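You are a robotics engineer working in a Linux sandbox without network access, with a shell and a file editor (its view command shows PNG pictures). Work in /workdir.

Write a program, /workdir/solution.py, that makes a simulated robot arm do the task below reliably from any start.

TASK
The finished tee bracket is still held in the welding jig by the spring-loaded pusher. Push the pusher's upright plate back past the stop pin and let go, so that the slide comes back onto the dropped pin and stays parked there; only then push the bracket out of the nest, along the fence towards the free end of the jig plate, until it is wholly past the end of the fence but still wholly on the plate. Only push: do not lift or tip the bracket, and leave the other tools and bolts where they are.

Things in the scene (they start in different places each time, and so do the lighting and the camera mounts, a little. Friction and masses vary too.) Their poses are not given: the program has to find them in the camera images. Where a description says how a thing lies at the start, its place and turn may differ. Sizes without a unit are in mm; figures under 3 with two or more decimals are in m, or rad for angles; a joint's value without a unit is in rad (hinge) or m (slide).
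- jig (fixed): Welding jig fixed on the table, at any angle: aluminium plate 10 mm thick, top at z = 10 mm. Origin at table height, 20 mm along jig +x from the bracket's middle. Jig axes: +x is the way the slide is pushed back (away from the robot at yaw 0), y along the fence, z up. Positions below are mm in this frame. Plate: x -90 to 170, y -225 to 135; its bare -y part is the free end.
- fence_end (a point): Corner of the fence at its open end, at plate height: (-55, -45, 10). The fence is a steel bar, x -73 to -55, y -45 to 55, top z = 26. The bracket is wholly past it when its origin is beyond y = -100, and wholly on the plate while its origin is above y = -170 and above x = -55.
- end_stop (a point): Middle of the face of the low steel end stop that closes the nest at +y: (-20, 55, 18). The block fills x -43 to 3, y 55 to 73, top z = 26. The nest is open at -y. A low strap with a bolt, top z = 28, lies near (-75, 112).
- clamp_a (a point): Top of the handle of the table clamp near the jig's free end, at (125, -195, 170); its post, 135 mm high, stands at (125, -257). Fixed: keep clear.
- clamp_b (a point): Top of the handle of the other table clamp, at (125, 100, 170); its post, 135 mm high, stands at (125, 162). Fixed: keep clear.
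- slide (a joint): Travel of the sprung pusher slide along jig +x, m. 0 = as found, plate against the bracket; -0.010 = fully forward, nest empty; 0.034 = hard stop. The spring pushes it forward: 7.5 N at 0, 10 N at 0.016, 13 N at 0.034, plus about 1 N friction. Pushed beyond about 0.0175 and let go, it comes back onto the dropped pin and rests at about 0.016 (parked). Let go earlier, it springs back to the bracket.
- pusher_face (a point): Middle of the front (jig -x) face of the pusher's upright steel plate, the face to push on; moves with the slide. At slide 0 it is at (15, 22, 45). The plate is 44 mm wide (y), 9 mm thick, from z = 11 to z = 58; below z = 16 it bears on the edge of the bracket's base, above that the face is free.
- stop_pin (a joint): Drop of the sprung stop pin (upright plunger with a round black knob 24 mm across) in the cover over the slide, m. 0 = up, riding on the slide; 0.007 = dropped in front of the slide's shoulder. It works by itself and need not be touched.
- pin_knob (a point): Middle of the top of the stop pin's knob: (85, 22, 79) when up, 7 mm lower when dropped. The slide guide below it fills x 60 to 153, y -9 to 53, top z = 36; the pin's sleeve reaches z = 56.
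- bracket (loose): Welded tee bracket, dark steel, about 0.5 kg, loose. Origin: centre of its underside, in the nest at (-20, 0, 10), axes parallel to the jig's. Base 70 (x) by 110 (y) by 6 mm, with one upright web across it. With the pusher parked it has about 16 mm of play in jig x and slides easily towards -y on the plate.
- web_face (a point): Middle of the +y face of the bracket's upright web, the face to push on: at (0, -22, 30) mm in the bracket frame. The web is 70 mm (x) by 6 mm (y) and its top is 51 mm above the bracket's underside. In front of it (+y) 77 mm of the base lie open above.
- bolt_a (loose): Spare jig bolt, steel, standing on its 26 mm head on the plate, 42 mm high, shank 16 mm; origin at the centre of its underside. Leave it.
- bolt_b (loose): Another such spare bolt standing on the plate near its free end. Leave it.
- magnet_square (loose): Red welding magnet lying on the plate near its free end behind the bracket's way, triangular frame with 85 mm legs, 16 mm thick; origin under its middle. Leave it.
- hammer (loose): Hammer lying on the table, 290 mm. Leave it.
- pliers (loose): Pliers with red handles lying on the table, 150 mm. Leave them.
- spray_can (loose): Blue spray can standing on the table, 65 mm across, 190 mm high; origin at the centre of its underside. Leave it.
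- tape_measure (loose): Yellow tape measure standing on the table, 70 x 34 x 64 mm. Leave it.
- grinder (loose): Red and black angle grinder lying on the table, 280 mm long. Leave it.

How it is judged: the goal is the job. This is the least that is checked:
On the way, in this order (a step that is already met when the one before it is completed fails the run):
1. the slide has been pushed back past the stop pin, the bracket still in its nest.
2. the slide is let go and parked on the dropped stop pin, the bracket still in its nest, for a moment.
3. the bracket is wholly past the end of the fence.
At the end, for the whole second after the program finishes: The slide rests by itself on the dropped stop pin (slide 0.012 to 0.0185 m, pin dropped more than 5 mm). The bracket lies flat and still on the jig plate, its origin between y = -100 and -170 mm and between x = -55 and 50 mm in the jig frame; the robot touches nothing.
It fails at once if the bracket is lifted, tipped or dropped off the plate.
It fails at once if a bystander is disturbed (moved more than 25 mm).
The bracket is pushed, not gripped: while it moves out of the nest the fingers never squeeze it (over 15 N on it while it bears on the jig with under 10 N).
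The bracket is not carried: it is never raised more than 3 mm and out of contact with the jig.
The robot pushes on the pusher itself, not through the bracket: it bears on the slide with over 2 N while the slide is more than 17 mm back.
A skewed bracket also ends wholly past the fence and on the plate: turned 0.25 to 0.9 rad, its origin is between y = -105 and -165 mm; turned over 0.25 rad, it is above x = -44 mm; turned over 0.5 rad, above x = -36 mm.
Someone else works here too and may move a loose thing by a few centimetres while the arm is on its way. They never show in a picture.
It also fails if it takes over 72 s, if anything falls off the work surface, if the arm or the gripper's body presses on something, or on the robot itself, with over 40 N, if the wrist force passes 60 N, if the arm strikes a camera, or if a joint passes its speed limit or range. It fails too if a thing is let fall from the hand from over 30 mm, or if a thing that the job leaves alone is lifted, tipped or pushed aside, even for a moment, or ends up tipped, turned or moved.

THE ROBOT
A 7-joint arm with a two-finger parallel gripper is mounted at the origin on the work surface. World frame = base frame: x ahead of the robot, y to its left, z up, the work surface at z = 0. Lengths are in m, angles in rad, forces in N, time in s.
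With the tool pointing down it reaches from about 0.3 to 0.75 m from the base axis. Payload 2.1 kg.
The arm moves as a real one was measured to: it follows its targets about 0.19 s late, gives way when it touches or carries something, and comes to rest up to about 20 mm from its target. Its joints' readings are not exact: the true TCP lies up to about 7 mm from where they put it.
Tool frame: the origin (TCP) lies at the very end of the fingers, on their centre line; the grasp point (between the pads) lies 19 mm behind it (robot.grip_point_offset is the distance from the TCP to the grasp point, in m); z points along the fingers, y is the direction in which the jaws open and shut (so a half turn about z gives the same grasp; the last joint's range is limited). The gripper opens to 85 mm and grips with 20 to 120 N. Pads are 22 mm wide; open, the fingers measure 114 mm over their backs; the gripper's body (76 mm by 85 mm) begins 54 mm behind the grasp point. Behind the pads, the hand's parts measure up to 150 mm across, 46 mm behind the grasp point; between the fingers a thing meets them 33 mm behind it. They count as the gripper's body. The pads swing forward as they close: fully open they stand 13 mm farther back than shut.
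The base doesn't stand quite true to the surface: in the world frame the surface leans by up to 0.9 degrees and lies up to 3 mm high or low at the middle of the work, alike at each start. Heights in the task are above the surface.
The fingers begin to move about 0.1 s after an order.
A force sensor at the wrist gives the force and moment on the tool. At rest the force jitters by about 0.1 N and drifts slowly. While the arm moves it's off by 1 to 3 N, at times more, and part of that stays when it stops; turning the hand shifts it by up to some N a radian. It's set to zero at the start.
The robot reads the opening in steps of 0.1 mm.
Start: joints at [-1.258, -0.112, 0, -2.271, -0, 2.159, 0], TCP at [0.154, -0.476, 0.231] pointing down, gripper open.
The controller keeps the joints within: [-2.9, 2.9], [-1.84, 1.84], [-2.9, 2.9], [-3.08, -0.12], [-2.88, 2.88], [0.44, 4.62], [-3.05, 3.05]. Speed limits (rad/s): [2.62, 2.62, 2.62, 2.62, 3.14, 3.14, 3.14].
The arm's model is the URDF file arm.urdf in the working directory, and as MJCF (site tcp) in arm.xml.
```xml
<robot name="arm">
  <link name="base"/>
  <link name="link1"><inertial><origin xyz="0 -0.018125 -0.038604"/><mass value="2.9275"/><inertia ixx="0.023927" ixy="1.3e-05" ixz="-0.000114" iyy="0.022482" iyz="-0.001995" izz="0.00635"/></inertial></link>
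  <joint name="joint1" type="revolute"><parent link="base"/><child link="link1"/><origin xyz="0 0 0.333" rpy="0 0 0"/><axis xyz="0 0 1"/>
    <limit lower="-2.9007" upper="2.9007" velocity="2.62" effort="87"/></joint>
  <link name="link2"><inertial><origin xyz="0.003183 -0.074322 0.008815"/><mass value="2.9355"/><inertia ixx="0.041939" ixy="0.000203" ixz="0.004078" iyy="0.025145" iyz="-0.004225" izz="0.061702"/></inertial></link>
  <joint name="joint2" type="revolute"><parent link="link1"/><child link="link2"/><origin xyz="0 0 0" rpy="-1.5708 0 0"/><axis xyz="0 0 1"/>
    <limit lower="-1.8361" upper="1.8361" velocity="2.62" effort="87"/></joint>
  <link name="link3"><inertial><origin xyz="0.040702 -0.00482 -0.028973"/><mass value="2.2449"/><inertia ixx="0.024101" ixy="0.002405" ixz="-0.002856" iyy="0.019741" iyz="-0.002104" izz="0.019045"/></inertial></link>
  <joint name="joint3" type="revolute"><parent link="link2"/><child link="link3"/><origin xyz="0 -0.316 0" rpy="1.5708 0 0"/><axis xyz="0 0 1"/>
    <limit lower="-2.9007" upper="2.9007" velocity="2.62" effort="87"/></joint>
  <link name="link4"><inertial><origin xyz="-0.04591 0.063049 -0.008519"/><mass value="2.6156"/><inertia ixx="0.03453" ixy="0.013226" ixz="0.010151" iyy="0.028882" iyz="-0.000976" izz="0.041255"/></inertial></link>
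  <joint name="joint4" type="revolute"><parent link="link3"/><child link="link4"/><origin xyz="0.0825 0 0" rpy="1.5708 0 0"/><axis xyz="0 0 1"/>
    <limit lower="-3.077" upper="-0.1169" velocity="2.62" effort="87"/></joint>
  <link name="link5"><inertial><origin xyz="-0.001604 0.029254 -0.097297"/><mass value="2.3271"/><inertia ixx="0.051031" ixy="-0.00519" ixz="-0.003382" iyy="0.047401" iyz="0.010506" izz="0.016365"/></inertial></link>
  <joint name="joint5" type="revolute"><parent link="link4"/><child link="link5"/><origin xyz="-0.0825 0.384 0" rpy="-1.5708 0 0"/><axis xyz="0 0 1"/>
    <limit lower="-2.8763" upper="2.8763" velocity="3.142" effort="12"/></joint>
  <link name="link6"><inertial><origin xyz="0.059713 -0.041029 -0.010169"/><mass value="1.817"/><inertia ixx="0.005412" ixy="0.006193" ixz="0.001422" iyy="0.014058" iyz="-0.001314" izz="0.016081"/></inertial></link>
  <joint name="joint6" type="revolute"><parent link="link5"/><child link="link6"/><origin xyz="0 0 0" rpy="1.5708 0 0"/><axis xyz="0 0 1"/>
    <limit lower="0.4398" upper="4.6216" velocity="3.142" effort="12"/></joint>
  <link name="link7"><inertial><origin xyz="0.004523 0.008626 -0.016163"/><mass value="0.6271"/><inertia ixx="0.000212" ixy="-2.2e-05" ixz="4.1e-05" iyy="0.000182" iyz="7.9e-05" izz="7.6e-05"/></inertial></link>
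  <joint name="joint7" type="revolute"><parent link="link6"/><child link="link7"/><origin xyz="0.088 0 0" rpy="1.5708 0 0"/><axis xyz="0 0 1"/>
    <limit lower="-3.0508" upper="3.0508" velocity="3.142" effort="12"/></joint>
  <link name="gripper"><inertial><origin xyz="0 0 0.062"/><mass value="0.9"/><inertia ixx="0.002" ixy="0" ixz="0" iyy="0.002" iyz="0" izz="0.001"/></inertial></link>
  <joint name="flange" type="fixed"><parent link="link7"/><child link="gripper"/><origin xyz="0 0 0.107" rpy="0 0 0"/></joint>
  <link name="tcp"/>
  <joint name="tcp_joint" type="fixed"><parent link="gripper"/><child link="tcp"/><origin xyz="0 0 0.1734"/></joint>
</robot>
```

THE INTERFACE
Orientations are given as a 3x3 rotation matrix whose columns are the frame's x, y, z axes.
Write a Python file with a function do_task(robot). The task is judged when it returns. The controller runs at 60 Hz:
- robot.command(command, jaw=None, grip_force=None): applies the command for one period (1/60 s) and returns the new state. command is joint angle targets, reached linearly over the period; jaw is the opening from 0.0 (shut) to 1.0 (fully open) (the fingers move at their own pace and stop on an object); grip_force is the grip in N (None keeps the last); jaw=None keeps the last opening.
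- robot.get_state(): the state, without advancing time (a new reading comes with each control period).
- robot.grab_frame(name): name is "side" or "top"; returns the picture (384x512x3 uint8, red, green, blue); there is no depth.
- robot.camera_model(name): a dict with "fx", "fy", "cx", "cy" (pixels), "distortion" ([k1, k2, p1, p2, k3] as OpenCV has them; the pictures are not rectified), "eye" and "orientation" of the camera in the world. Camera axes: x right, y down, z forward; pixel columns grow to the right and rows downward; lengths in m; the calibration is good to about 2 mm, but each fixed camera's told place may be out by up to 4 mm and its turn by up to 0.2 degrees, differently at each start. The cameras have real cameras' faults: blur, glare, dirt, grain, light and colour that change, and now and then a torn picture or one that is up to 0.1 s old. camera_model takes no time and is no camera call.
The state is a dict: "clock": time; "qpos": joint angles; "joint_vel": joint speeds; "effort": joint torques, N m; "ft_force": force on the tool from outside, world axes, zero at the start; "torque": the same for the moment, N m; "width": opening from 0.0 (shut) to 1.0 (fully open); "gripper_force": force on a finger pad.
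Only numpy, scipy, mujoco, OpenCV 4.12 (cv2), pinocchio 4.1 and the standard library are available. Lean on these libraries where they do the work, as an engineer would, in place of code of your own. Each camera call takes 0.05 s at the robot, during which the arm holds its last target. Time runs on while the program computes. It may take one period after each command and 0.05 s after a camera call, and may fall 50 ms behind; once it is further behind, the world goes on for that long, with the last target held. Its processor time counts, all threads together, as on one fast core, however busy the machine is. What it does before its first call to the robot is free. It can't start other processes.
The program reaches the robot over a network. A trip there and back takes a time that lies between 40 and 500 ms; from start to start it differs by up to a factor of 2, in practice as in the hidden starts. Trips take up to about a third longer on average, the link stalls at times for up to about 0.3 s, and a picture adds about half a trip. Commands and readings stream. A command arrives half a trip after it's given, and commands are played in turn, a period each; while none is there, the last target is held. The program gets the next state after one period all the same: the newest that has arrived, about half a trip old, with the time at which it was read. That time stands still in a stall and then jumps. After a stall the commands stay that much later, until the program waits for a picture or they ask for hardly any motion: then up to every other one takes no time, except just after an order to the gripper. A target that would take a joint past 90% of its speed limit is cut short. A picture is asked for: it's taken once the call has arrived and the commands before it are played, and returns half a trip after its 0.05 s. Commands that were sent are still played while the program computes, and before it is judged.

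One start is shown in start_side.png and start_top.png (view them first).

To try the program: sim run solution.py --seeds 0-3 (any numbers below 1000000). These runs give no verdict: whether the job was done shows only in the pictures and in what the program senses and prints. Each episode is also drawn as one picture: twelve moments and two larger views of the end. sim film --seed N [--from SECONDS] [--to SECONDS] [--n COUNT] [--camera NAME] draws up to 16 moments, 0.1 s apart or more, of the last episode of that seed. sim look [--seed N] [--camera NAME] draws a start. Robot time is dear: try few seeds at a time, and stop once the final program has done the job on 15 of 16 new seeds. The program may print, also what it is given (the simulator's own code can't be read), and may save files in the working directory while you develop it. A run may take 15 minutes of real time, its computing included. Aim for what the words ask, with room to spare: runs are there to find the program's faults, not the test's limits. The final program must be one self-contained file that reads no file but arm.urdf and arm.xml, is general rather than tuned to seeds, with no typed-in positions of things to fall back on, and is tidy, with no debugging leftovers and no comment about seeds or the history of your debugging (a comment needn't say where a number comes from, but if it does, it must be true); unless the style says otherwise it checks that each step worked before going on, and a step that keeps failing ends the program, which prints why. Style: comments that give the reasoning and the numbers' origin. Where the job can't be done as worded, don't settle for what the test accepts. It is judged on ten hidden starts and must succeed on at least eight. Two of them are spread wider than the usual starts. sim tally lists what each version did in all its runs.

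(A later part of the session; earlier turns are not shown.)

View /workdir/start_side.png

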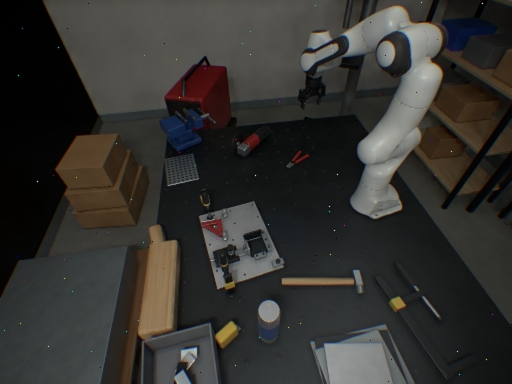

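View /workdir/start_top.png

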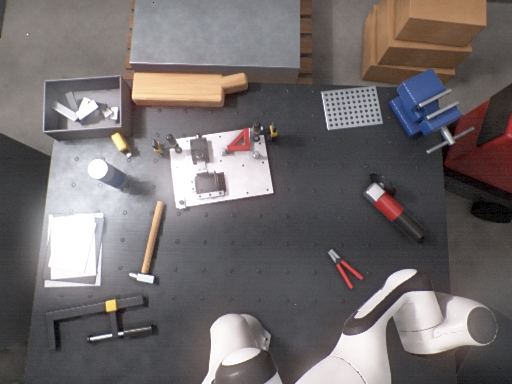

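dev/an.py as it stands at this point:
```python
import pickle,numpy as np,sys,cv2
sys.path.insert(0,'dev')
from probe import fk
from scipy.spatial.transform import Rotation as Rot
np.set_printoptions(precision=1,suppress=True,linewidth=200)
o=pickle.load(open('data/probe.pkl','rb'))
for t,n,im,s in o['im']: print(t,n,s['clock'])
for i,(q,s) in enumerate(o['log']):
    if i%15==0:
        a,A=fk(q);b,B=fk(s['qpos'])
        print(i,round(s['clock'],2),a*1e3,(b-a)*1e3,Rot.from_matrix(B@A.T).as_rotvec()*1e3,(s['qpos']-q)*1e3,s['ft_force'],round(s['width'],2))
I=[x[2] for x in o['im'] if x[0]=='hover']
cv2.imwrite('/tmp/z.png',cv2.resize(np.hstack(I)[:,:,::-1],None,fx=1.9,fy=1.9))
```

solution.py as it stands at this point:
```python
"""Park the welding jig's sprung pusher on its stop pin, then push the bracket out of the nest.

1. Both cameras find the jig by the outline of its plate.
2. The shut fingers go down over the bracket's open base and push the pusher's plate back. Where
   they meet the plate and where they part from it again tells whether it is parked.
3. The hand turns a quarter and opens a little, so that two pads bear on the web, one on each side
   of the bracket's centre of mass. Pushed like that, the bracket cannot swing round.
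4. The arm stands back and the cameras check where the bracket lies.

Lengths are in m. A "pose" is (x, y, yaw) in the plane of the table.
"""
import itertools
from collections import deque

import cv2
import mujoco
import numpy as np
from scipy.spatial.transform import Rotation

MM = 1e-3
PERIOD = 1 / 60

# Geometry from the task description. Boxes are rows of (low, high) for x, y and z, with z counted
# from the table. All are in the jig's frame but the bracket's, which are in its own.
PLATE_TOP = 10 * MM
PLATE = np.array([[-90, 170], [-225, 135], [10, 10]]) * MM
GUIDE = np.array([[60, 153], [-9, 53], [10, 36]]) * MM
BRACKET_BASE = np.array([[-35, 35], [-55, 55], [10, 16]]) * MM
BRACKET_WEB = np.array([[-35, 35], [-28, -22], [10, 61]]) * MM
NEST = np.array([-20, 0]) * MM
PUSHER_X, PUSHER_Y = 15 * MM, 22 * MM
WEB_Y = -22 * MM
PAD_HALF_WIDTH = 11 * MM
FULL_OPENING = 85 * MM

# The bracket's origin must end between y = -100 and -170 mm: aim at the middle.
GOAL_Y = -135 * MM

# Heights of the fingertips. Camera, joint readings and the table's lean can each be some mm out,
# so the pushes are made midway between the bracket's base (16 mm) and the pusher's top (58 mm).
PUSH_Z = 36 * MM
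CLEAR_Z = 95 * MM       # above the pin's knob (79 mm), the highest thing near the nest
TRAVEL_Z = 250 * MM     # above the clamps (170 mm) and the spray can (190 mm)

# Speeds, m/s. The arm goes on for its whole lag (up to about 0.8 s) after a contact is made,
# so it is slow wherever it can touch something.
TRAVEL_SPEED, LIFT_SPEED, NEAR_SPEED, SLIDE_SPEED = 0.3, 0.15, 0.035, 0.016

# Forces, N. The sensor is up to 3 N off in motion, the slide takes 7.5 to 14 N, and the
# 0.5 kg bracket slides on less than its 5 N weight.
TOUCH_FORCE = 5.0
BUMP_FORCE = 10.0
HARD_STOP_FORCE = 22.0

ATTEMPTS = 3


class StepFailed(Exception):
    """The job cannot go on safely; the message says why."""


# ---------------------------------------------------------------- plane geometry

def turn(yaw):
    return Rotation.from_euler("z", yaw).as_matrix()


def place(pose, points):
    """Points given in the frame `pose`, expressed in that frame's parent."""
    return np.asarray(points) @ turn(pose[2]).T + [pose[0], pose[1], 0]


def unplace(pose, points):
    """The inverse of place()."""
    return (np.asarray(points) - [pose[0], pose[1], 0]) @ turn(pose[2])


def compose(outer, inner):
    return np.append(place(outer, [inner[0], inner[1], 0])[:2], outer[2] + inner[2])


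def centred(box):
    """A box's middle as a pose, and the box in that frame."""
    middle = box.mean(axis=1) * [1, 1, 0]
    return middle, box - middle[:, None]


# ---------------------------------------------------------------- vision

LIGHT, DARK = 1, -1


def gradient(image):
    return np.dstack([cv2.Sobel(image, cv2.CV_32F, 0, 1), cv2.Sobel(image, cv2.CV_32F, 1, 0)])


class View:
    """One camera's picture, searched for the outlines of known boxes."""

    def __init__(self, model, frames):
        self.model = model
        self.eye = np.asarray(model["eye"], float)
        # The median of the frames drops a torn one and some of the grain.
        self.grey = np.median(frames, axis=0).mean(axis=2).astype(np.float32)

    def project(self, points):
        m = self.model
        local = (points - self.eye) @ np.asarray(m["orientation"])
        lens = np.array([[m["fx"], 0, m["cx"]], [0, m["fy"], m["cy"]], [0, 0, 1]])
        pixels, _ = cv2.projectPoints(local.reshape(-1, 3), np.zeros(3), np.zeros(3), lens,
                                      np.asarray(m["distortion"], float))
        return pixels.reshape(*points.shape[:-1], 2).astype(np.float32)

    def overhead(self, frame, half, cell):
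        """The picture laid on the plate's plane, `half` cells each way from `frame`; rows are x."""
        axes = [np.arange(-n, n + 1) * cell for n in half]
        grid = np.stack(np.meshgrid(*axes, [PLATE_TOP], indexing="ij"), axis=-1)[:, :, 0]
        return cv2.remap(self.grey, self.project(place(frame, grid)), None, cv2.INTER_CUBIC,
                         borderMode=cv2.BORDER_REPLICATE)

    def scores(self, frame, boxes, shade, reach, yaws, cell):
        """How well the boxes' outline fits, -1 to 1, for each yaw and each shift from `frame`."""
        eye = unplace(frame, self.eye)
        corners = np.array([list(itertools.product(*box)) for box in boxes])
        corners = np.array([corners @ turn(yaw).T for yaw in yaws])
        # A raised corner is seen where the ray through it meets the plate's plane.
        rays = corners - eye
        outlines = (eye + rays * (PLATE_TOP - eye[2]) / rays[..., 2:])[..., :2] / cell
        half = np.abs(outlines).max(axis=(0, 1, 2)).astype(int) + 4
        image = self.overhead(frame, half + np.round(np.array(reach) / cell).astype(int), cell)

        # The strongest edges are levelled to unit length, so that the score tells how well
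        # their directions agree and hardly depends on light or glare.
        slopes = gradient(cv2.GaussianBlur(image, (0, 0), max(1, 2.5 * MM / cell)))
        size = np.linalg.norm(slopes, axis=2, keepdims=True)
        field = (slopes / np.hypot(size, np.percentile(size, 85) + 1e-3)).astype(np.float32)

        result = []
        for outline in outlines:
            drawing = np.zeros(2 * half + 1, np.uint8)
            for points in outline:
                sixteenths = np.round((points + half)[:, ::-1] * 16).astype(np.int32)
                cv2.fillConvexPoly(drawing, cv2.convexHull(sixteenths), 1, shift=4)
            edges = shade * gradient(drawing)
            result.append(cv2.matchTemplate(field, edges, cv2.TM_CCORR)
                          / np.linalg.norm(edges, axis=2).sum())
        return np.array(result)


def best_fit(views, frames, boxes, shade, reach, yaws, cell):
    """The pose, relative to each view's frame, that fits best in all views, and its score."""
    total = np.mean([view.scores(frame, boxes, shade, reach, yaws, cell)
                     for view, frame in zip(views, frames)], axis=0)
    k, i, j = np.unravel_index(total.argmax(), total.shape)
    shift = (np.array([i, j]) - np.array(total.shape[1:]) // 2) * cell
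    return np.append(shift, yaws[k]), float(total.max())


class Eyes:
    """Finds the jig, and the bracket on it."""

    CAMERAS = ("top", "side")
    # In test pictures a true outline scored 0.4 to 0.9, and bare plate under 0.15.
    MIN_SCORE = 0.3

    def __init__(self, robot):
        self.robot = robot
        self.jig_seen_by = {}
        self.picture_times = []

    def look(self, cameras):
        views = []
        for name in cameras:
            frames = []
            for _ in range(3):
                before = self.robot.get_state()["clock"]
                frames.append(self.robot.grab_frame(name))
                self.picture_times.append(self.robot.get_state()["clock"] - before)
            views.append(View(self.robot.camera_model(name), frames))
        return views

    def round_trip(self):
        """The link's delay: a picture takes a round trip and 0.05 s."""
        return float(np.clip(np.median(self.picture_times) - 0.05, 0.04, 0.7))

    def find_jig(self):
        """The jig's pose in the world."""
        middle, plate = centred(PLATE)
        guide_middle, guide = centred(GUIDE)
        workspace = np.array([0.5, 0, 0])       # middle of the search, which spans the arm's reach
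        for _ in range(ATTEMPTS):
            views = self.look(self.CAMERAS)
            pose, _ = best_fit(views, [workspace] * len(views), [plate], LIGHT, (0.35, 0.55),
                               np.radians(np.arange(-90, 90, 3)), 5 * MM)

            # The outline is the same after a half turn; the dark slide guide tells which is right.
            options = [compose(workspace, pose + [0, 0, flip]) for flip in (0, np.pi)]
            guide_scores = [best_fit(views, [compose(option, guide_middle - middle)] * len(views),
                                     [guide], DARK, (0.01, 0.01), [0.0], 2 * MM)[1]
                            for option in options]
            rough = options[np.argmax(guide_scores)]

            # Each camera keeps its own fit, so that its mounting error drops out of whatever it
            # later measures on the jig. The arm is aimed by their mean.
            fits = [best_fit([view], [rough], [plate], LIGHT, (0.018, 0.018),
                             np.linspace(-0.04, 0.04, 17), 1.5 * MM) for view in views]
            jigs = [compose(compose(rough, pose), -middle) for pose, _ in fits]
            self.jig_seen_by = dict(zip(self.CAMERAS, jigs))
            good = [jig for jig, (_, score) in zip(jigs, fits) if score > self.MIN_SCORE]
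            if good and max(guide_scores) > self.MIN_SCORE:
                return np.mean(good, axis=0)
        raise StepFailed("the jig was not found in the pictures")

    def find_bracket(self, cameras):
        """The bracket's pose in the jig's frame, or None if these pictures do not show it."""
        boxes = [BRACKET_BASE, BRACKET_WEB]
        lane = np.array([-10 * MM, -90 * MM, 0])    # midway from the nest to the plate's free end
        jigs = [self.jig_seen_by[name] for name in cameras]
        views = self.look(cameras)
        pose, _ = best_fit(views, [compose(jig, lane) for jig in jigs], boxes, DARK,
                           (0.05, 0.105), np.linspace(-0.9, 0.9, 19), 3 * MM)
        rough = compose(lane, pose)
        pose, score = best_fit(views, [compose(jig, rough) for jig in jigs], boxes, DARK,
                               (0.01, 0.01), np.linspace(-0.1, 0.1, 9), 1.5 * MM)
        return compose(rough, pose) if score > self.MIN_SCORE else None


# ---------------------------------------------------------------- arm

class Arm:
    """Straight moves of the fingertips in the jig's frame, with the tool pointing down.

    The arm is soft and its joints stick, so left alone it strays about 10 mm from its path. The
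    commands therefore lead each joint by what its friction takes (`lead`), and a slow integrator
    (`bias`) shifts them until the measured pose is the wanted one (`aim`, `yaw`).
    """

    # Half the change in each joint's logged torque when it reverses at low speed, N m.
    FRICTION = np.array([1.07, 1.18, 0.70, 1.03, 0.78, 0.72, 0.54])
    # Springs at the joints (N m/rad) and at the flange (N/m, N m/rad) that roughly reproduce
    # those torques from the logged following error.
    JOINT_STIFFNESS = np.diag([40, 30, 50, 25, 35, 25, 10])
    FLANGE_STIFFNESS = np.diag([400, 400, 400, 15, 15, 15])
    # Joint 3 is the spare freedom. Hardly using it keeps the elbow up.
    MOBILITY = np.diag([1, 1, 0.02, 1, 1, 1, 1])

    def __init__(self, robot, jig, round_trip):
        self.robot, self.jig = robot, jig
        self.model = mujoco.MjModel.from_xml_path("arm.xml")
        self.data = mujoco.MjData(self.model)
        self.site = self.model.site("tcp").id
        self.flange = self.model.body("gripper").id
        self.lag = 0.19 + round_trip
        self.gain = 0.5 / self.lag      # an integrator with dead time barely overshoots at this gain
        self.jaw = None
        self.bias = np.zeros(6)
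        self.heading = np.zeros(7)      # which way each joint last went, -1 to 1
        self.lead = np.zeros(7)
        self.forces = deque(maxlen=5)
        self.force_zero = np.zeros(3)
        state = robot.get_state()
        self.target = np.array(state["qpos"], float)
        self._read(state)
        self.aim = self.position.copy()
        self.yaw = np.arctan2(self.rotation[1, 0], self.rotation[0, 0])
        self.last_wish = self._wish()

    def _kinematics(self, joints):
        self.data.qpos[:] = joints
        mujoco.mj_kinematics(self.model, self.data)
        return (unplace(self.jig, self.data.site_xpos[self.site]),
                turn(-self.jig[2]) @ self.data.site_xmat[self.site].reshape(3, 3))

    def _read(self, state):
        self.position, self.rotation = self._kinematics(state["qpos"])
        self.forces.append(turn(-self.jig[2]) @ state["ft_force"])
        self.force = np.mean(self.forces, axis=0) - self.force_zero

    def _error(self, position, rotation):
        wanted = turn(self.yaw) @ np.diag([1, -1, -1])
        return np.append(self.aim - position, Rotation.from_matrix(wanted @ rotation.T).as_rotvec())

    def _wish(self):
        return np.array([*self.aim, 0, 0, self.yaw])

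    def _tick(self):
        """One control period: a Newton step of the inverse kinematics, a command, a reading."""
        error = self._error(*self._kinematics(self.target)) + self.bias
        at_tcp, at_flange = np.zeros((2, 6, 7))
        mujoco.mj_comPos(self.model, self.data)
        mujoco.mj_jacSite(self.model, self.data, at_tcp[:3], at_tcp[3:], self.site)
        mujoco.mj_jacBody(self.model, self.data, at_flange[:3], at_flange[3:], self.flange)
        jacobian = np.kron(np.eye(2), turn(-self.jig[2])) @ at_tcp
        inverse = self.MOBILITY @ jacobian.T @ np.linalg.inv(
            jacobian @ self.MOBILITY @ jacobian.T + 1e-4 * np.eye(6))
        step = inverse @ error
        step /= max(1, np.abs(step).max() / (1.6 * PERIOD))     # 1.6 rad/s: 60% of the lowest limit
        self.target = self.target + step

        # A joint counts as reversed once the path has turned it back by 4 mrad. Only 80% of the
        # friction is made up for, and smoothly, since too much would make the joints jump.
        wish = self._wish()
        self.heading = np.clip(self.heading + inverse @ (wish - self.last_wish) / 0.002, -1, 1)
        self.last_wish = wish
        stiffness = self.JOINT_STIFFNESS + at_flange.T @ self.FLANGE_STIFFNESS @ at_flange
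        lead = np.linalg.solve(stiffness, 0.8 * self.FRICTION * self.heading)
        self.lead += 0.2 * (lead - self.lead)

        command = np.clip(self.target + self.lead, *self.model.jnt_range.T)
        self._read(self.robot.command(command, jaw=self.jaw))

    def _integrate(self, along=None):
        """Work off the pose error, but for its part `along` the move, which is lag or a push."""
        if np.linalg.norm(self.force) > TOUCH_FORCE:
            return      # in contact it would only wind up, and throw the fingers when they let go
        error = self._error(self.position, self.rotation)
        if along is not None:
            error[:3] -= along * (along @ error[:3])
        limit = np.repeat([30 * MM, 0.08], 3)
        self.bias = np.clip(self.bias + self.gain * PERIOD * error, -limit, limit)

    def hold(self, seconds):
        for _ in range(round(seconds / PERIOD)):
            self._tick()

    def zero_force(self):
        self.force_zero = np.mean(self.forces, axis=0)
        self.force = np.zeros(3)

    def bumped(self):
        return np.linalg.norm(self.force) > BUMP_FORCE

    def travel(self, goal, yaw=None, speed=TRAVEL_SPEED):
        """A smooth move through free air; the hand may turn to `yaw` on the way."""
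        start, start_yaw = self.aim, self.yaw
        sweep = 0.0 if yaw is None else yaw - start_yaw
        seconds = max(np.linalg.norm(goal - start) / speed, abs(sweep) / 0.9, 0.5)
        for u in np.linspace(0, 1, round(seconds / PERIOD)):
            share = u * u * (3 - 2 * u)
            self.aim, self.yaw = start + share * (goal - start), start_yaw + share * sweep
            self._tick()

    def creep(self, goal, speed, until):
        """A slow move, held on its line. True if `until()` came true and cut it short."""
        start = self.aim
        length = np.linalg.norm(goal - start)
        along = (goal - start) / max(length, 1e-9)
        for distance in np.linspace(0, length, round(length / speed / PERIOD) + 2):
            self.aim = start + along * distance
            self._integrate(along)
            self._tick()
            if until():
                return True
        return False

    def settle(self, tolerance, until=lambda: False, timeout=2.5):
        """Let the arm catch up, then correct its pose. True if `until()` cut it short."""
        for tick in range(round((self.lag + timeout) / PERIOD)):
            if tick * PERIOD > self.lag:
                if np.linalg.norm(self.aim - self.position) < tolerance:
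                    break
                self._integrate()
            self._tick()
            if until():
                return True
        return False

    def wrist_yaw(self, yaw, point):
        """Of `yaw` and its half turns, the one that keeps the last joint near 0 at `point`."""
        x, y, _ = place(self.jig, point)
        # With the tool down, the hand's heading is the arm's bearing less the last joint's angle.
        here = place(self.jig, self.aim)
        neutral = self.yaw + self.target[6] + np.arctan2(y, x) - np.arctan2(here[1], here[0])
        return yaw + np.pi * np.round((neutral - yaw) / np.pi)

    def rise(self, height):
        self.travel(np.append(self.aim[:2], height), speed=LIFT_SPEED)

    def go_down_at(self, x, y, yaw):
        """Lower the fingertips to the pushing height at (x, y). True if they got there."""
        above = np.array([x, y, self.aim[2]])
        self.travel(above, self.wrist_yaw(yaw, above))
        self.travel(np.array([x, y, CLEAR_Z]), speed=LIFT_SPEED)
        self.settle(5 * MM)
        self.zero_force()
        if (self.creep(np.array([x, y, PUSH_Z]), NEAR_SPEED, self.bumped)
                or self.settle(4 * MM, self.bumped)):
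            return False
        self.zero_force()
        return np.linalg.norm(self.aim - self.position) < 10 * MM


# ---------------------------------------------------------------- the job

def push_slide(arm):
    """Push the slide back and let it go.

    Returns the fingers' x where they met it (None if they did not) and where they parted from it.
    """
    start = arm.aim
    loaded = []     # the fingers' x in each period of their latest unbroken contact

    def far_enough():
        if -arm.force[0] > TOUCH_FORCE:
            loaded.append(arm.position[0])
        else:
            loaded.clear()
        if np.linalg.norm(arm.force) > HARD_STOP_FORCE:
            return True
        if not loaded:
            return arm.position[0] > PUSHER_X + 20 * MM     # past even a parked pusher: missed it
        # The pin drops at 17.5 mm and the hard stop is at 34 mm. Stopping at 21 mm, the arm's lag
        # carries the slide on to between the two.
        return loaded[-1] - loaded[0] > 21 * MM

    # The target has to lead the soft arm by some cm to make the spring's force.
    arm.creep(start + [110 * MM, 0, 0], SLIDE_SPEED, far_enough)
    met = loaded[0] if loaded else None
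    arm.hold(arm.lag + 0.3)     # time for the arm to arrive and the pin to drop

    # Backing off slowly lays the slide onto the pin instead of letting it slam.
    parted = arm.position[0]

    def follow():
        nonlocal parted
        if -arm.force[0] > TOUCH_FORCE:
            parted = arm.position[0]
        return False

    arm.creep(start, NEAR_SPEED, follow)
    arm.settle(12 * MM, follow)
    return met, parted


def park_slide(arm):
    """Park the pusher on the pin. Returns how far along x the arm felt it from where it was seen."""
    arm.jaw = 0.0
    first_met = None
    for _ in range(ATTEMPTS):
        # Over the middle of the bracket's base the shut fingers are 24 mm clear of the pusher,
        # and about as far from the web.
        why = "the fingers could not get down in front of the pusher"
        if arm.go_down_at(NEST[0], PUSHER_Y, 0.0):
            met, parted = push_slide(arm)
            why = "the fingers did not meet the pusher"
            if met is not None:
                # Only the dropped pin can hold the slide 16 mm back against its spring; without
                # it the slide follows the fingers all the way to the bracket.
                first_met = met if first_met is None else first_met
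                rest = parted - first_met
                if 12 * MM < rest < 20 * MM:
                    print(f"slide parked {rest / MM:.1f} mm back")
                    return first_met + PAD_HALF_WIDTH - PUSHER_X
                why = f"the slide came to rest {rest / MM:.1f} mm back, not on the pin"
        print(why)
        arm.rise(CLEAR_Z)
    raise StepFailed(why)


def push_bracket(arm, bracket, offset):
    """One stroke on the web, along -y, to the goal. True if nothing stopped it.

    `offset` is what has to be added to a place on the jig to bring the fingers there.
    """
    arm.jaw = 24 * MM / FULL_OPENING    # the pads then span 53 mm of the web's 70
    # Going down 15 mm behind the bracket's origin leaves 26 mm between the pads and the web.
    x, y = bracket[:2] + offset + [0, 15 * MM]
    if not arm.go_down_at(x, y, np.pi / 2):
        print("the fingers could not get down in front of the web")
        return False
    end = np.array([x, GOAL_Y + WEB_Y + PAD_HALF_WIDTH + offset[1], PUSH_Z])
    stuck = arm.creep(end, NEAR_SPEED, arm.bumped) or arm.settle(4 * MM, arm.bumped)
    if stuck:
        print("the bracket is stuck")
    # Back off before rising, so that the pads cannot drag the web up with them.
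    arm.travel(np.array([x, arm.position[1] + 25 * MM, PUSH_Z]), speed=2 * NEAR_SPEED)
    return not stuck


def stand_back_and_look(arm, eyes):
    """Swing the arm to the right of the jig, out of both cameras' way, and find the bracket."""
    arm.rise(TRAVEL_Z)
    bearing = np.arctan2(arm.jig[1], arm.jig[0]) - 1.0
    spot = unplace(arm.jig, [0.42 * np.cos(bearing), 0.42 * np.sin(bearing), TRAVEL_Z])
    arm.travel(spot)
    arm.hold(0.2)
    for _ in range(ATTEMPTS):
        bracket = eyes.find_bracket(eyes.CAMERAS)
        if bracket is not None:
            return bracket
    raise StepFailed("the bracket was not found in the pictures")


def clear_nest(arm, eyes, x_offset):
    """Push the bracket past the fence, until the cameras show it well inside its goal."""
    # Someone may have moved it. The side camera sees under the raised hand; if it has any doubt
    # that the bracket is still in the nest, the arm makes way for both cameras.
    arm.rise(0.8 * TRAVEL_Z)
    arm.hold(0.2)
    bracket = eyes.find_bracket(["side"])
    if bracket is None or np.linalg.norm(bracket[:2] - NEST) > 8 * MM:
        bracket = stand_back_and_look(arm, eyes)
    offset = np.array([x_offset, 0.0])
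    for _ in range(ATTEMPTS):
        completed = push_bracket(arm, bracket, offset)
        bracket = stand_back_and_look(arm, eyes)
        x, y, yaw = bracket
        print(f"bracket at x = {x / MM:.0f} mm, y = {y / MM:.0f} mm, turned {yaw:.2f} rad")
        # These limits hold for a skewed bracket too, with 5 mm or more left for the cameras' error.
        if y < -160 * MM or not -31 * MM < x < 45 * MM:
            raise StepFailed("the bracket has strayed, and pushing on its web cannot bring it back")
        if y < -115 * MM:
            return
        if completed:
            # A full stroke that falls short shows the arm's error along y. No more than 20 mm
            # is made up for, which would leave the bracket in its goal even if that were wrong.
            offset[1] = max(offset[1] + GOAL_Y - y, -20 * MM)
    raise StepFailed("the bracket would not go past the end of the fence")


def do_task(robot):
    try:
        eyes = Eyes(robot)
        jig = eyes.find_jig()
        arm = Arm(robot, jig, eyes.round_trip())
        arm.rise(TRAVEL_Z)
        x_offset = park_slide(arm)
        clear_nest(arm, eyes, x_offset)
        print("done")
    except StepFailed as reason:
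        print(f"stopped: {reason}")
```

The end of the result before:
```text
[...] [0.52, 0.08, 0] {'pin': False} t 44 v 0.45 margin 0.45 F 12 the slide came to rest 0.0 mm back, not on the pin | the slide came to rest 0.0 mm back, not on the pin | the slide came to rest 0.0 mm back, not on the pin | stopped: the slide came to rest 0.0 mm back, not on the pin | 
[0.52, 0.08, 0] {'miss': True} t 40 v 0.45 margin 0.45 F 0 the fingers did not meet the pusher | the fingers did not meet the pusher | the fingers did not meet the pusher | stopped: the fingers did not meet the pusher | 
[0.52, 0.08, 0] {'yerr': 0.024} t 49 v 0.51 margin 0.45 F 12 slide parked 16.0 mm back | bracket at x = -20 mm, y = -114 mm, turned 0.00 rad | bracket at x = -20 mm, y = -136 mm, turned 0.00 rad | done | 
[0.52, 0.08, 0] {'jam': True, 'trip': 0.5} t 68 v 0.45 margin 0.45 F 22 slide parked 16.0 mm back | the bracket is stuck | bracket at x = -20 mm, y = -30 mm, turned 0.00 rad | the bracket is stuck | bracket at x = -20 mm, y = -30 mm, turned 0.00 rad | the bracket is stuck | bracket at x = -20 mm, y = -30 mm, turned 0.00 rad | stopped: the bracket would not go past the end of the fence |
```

```bash
cd /workdir; python - <<'E'
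s=open('solution.py').read()
def rep(a,b):
    global s
    assert s.count(a)==1,a
    s=s.replace(a,b)
rep('''    # In test pictures a true outline scored 0.4 to 0.9, and bare plate under 0.15.
    MIN_SCORE = 0.3
''','''    # In test pictures the plate and the bracket scored over 0.55, and the slide guide scored
    # over 0.3 more than bare plate. About half of each is asked for.
    MIN_SCORE = 0.3
    MIN_GUIDE_LEAD = 0.15
''')
rep('max(guide_scores) > self.MIN_SCORE','np.ptp(guide_scores) > self.MIN_GUIDE_LEAD')
open('solution.py','w').write(s)
E
sim run solution.py --seeds 100-107
```

```text
seed 100: ran (39.05 s, 0.89 s of it while the program computed)
  peaks (forces smoothed over 0.04 s; joint_speed as a share of its limit): {'wrist_N': 12.81, 'joint_speed': 0.42}
  printed:
    slide parked 15.7 mm back
    bracket at x = -21 mm, y = -132 mm, turned 0.00 rad
    done
seed 101: ran (42.61 s, 0.58 s of it while the program computed)
  peaks (forces smoothed over 0.04 s; joint_speed as a share of its limit): {'wrist_N': 13.01, 'joint_speed': 0.42}
  printed:
    slide parked 15.6 mm back
    bracket at x = -19 mm, y = -130 mm, turned -0.02 rad
    done
seed 102: ran (39.55 s, 0.76 s of it while the program computed)
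  peaks (forces smoothed over 0.04 s; joint_speed as a share of its limit): {'wrist_N': 13.3, 'joint_speed': 0.43}
  printed:
    slide parked 15.7 mm back
    bracket at x = -22 mm, y = -132 mm, turned 0.00 rad
    done
seed 103: ran (38.35 s, 0.94 s of it while the program computed)
  peaks (forces smoothed over 0.04 s; joint_speed as a share of its limit): {'wrist_N': 13.13, 'joint_speed': 0.42}
  printed:
    slide parked 15.7 mm back
    bracket at x = -20 mm, y = -124 mm, turned 0.00 rad
    done
seed 104: ran (42.63 s, 0.97 s of it while the program computed)
  peaks (forces smoothed over 0.04 s; joint_speed as a share of its limit): {'wrist_N': 13.22, 'joint_speed': 0.46}
  printed:
    slide parked 15.6 mm back
    bracket at x = -21 mm, y = -129 mm, turned 0.00 rad
    done
seed 105: ran (36.85 s, 0.9 s of it while the program computed)
  peaks (forces smoothed over 0.04 s; joint_speed as a share of its limit): {'wrist_N': 13.19, 'joint_speed': 0.44}
  printed:
    slide parked 15.7 mm back
    bracket at x = -21 mm, y = -130 mm, turned 0.00 rad
    done
seed 106: ran (36.84 s, 0.69 s of it while the program computed)
  peaks (forces smoothed over 0.04 s; joint_speed as a share of its limit): {'wrist_N': 12.87, 'joint_speed': 0.42}
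  printed:
    slide parked 15.7 mm back
    bracket at x = -18 mm, y = -132 mm, turned 0.00 rad
    done
seed 107: ran (42.89 s, 0.97 s of it while the program computed)
  peaks (forces smoothed over 0.04 s; joint_speed as a share of its limit): {'wrist_N': 13.25, 'joint_speed': 0.43}
  printed:
    slide parked 15.7 mm back
    bracket at x = -19 mm, y = -132 mm, turned 0.00 rad
    done
seed 100 drawn, picture: /workdir/pics/film_18_100.png
seed 101 drawn, picture: /workdir/pics/film_18_101.png
seed 102 drawn, picture: /workdir/pics/film_18_102.png
seed 103 drawn, picture: /workdir/pics/film_18_103.png
seed 104 drawn, picture: /workdir/pics/film_18_104.png
seed 105 drawn, picture: /workdir/pics/film_18_105.png
seed 106 drawn, picture: /workdir/pics/film_18_106.png
seed 107 drawn, picture: /workdir/pics/film_18_107.png
8 run
```

```bash
cd /workdir; sim run solution.py --seeds 108-115 | grep -v drawn; python - <<'E'
import cv2,numpy as np,glob
T=[]
for s in range(100,116):
    im=cv2.imread(glob.glob(f'pics/film_*_{s}.png')[0]); t=cv2.resize(im[675+115:675+315,170:420],None,fx=1.8,fy=1.8,interpolation=cv2.INTER_CUBIC)
    cv2.putText(t,str(s),(5,20),0,.7,(0,255,255),2);T.append(t)
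cv2.imwrite('/tmp/z.png',np.vstack([np.hstack(T[i:i+4]) for i in range(0,16,4)]))
E
```

View /tmp/z.png

```text
seed 108: ran (41.37 s, 0.97 s of it while the program computed)
  peaks (forces smoothed over 0.04 s; joint_speed as a share of its limit): {'wrist_N': 13.09, 'joint_speed': 0.43}
  printed:
    slide parked 15.7 mm back
    bracket at x = -22 mm, y = -130 mm, turned 0.00 rad
    done
seed 109: ran (38.4 s, 0.62 s of it while the program computed)
  peaks (forces smoothed over 0.04 s; joint_speed as a share of its limit): {'wrist_N': 13.0, 'joint_speed': 0.43}
  printed:
    slide parked 15.7 mm back
    bracket at x = -21 mm, y = -134 mm, turned 0.00 rad
    done
seed 110: ran (39.83 s, 0.69 s of it while the program computed)
  peaks (forces smoothed over 0.04 s; joint_speed as a share of its limit): {'wrist_N': 12.88, 'joint_speed': 0.43}
  printed:
    slide parked 15.7 mm back
    bracket at x = -22 mm, y = -135 mm, turned 0.00 rad
    done
seed 111: ran (39.95 s, 0.97 s of it while the program computed)
  peaks (forces smoothed over 0.04 s; joint_speed as a share of its limit): {'wrist_N': 13.26, 'joint_speed': 0.46}
  printed:
    slide parked 15.7 mm back
    bracket at x = -19 mm, y = -136 mm, turned 0.00 rad
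    done
seed 112: ran (41.93 s, 0.68 s of it while the program computed)
  peaks (forces smoothed over 0.04 s; joint_speed as a share of its limit): {'wrist_N': 12.85, 'joint_speed': 0.47}
  printed:
    slide parked 15.8 mm back
    bracket at x = -21 mm, y = -132 mm, turned 0.00 rad
    done
seed 113: ran (41.55 s, 1.08 s of it while the program computed)
  peaks (forces smoothed over 0.04 s; joint_speed as a share of its limit): {'wrist_N': 13.08, 'joint_speed': 0.44}
  printed:
    slide parked 15.7 mm back
    bracket at x = -21 mm, y = -129 mm, turned 0.00 rad
    done
seed 114: ran (42.39 s, 0.99 s of it while the program computed)
  peaks (forces smoothed over 0.04 s; joint_speed as a share of its limit): {'wrist_N': 13.06, 'joint_speed': 0.44}
  printed:
    slide parked 15.7 mm back
    bracket at x = -20 mm, y = -135 mm, turned 0.00 rad
    done
seed 115: ran (40.17 s, 0.79 s of it while the program computed)
  peaks (forces smoothed over 0.04 s; joint_speed as a share of its limit): {'wrist_N': 13.06, 'joint_speed': 0.42}
  printed:
    slide parked 15.7 mm back
    bracket at x = -19 mm, y = -132 mm, turned 0.00 rad
    done
8 run
```

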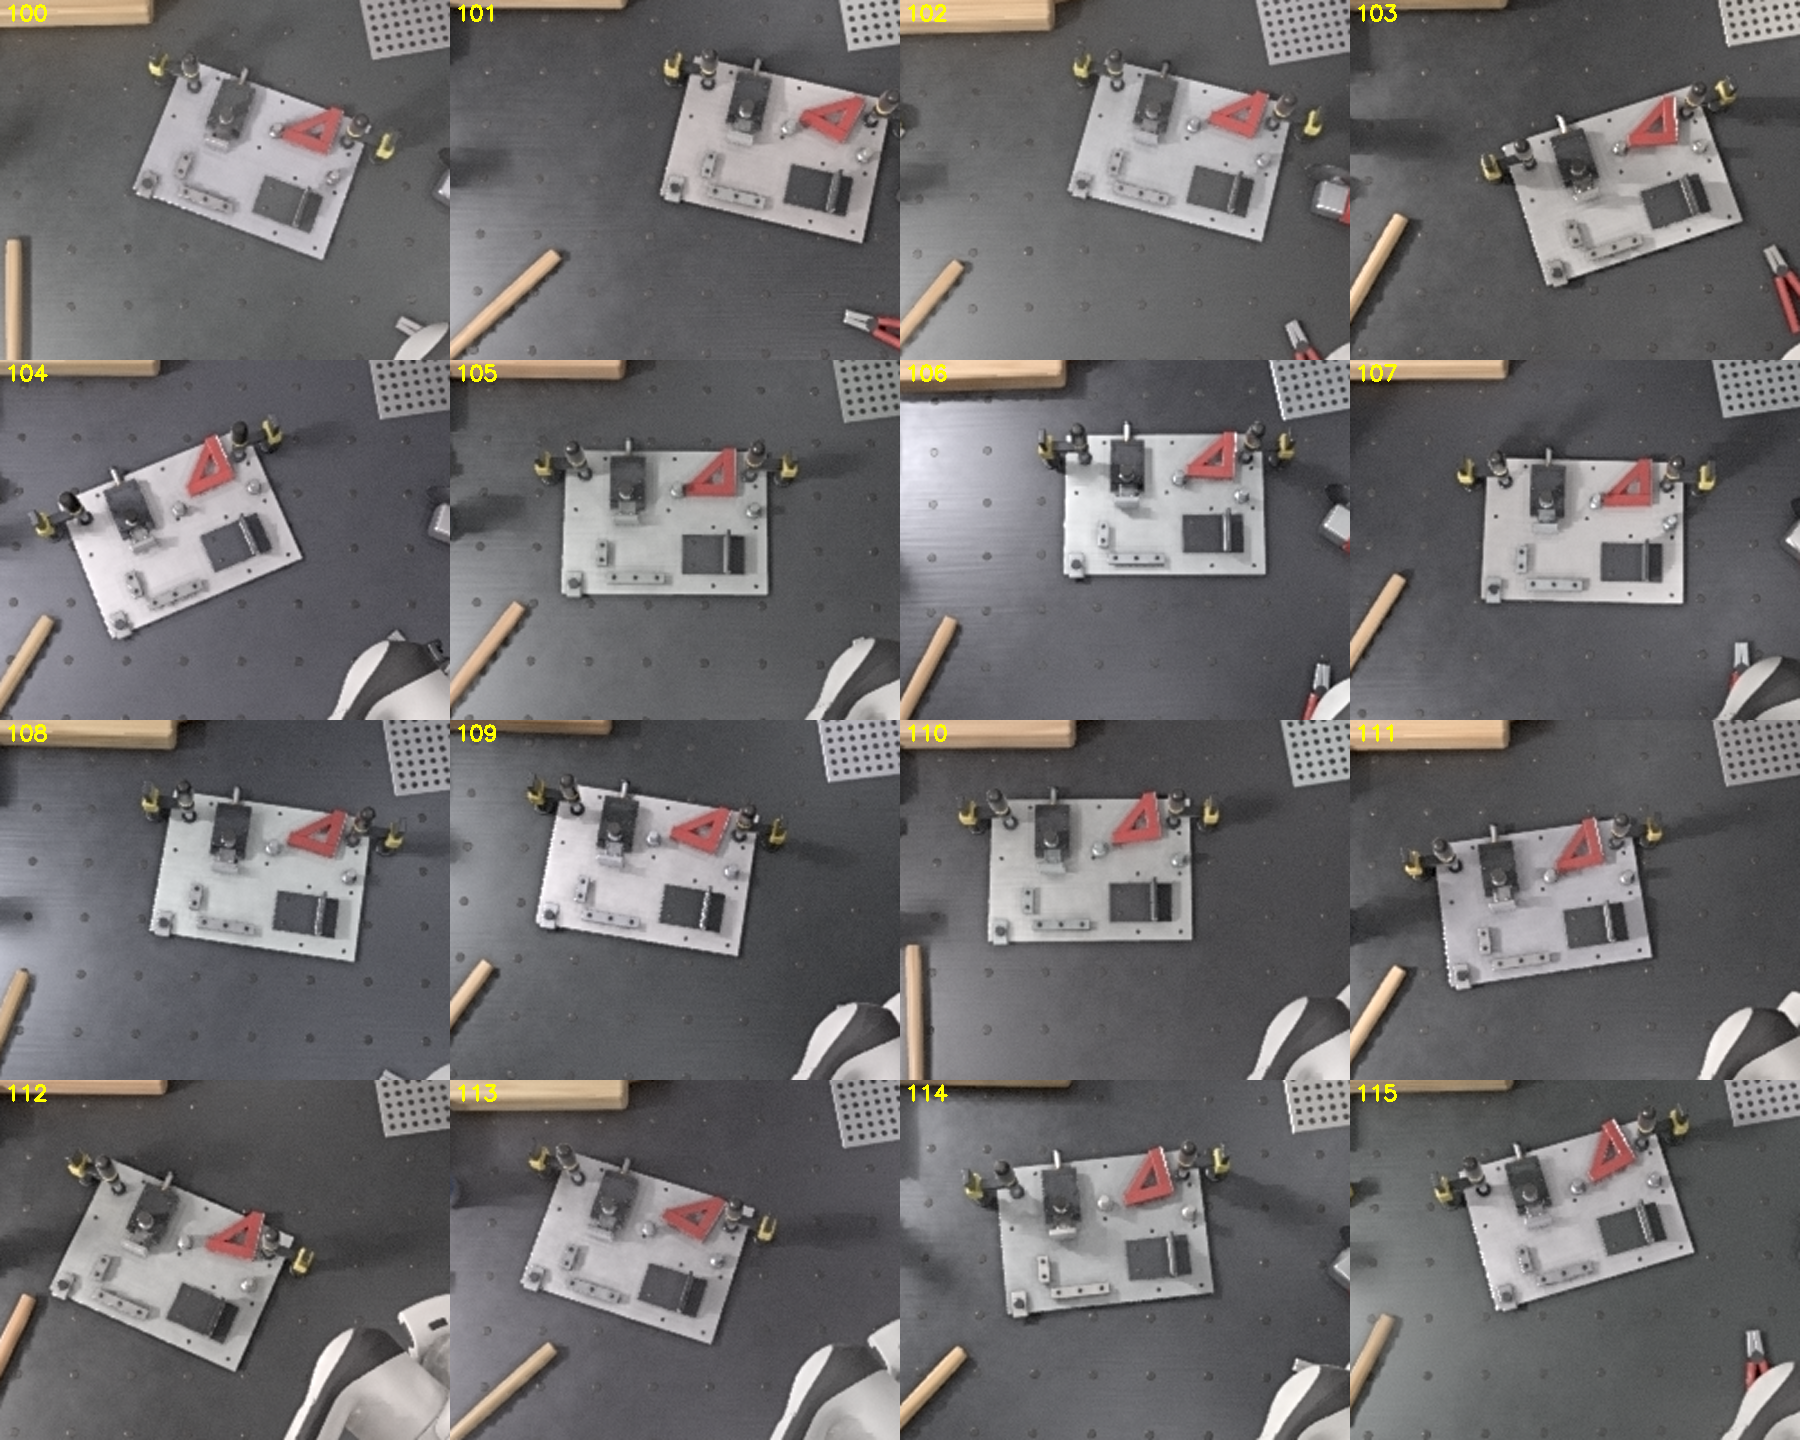

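```bash
cd /workdir; sim tally; grep -n -i -E "seed|debug|pickle|open\(" solution.py; wc -l solution.py; sed -n '200,345p' solution.py
```

```text
version 1, dev/probe.py: 1 runs, on seeds 0; peak wrist force 1 N, highest fall 0 mm, largest shift of a thing to be left alone 0 mm
version 2, dev/run.py: 1 runs, on seeds 0; peak wrist force 13 N, highest fall 0 mm, largest shift of a thing to be left alone 0 mm
version 3, dev/run.py: 2 runs, on seeds 11,17; peak wrist force 13 N, highest fall 0 mm, largest shift of a thing to be left alone 0 mm
version 4, dev/run.py: 6 runs, on seeds 1-6; peak wrist force 13 N, highest fall 0 mm, largest shift of a thing to be left alone 0 mm
version 5, solution.py as it stands: 16 runs, on seeds 100-115; peak wrist force 13 N, highest fall 0 mm, largest shift of a thing to be left alone 0 mm
533 solution.py
            guide_scores = [best_fit(views, [compose(option, guide_middle - middle)] * len(views),
                                     [guide], DARK, (0.01, 0.01), [0.0], 2 * MM)[1]
                            for option in options]
            rough = options[np.argmax(guide_scores)]

            # Each camera keeps its own fit, so that its mounting error drops out of whatever it
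            # later measures on the jig. The arm is aimed by their mean.
            fits = [best_fit([view], [rough], [plate], LIGHT, (0.018, 0.018),
                             np.linspace(-0.04, 0.04, 17), 1.5 * MM) for view in views]
            jigs = [compose(compose(rough, pose), -middle) for pose, _ in fits]
            self.jig_seen_by = dict(zip(self.CAMERAS, jigs))
            good = [jig for jig, (_, score) in zip(jigs, fits) if score > self.MIN_SCORE]
            if good and np.ptp(guide_scores) > self.MIN_GUIDE_LEAD:
                return np.mean(good, axis=0)
        raise StepFailed("the jig was not found in the pictures")

    def find_bracket(self, cameras):
        """The bracket's pose in the jig's frame, or None if these pictures do not show it."""
        boxes = [BRACKET_BASE, BRACKET_WEB]
        lane = np.array([-10 * MM, -90 * MM, 0])    # midway from the nest to the plate's free end
        jigs = [self.jig_seen_by[name] for name in cameras]
        views = self.look(cameras)
        pose, _ = best_fit(views, [compose(jig, lane) for jig in jigs], boxes, DARK,
                           (0.05, 0.105), np.linspace(-0.9, 0.9, 19), 3 * MM)
        rough = compose(lane, pose)
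        pose, score = best_fit(views, [compose(jig, rough) for jig in jigs], boxes, DARK,
                               (0.01, 0.01), np.linspace(-0.1, 0.1, 9), 1.5 * MM)
        return compose(rough, pose) if score > self.MIN_SCORE else None


# ---------------------------------------------------------------- arm

class Arm:
    """Straight moves of the fingertips in the jig's frame, with the tool pointing down.

    The arm is soft and its joints stick, so left alone it strays about 10 mm from its path. The
    commands therefore lead each joint by what its friction takes (`lead`), and a slow integrator
    (`bias`) shifts them until the measured pose is the wanted one (`aim`, `yaw`).
    """

    # Half the change in each joint's logged torque when it reverses at low speed, N m.
    FRICTION = np.array([1.07, 1.18, 0.70, 1.03, 0.78, 0.72, 0.54])
    # Springs at the joints (N m/rad) and at the flange (N/m, N m/rad) that roughly reproduce
    # those torques from the logged following error.
    JOINT_STIFFNESS = np.diag([40, 30, 50, 25, 35, 25, 10])
    FLANGE_STIFFNESS = np.diag([400, 400, 400, 15, 15, 15])
    # Joint 3 is the spare freedom. Hardly using it keeps the elbow up.
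    MOBILITY = np.diag([1, 1, 0.02, 1, 1, 1, 1])

    def __init__(self, robot, jig, round_trip):
        self.robot, self.jig = robot, jig
        self.model = mujoco.MjModel.from_xml_path("arm.xml")
        self.data = mujoco.MjData(self.model)
        self.site = self.model.site("tcp").id
        self.flange = self.model.body("gripper").id
        self.lag = 0.19 + round_trip
        self.gain = 0.5 / self.lag      # an integrator with dead time barely overshoots at this gain
        self.jaw = None
        self.bias = np.zeros(6)
        self.heading = np.zeros(7)      # which way each joint last went, -1 to 1
        self.lead = np.zeros(7)
        self.forces = deque(maxlen=5)
        self.force_zero = np.zeros(3)
        state = robot.get_state()
        self.target = np.array(state["qpos"], float)
        self._read(state)
        self.aim = self.position.copy()
        self.yaw = np.arctan2(self.rotation[1, 0], self.rotation[0, 0])
        self.last_wish = self._wish()

    def _kinematics(self, joints):
        self.data.qpos[:] = joints
        mujoco.mj_kinematics(self.model, self.data)
        return (unplace(self.jig, self.data.site_xpos[self.site]),
                turn(-self.jig[2]) @ self.data.site_xmat[self.site].reshape(3, 3))

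    def _read(self, state):
        self.position, self.rotation = self._kinematics(state["qpos"])
        self.forces.append(turn(-self.jig[2]) @ state["ft_force"])
        self.force = np.mean(self.forces, axis=0) - self.force_zero

    def _error(self, position, rotation):
        wanted = turn(self.yaw) @ np.diag([1, -1, -1])
        return np.append(self.aim - position, Rotation.from_matrix(wanted @ rotation.T).as_rotvec())

    def _wish(self):
        return np.array([*self.aim, 0, 0, self.yaw])

    def _tick(self):
        """One control period: a Newton step of the inverse kinematics, a command, a reading."""
        error = self._error(*self._kinematics(self.target)) + self.bias
        at_tcp, at_flange = np.zeros((2, 6, 7))
        mujoco.mj_comPos(self.model, self.data)
        mujoco.mj_jacSite(self.model, self.data, at_tcp[:3], at_tcp[3:], self.site)
        mujoco.mj_jacBody(self.model, self.data, at_flange[:3], at_flange[3:], self.flange)
        jacobian = np.kron(np.eye(2), turn(-self.jig[2])) @ at_tcp
        inverse = self.MOBILITY @ jacobian.T @ np.linalg.inv(
            jacobian @ self.MOBILITY @ jacobian.T + 1e-4 * np.eye(6))
        step = inverse @ error
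        step /= max(1, np.abs(step).max() / (1.6 * PERIOD))     # 1.6 rad/s: 60% of the lowest limit
        self.target = self.target + step

        # A joint counts as reversed once the path has turned it back by 4 mrad. Only 80% of the
        # friction is made up for, and smoothly, since too much would make the joints jump.
        wish = self._wish()
        self.heading = np.clip(self.heading + inverse @ (wish - self.last_wish) / 0.002, -1, 1)
        self.last_wish = wish
        stiffness = self.JOINT_STIFFNESS + at_flange.T @ self.FLANGE_STIFFNESS @ at_flange
        lead = np.linalg.solve(stiffness, 0.8 * self.FRICTION * self.heading)
        self.lead += 0.2 * (lead - self.lead)

        command = np.clip(self.target + self.lead, *self.model.jnt_range.T)
        self._read(self.robot.command(command, jaw=self.jaw))

    def _integrate(self, along=None):
        """Work off the pose error, but for its part `along` the move, which is lag or a push."""
        if np.linalg.norm(self.force) > TOUCH_FORCE:
            return      # in contact it would only wind up, and throw the fingers when they let go
        error = self._error(self.position, self.rotation)
        if along is not None:
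            error[:3] -= along * (along @ error[:3])
        limit = np.repeat([30 * MM, 0.08], 3)
        self.bias = np.clip(self.bias + self.gain * PERIOD * error, -limit, limit)

    def hold(self, seconds):
        for _ in range(round(seconds / PERIOD)):
            self._tick()

    def zero_force(self):
        self.force_zero = np.mean(self.forces, axis=0)
        self.force = np.zeros(3)

    def bumped(self):
        return np.linalg.norm(self.force) > BUMP_FORCE

    def travel(self, goal, yaw=None, speed=TRAVEL_SPEED):
        """A smooth move through free air; the hand may turn to `yaw` on the way."""
        start, start_yaw = self.aim, self.yaw
        sweep = 0.0 if yaw is None else yaw - start_yaw
        seconds = max(np.linalg.norm(goal - start) / speed, abs(sweep) / 0.9, 0.5)
        for u in np.linspace(0, 1, round(seconds / PERIOD)):
            share = u * u * (3 - 2 * u)
            self.aim, self.yaw = start + share * (goal - start), start_yaw + share * sweep
            self._tick()

    def creep(self, goal, speed, until):
```

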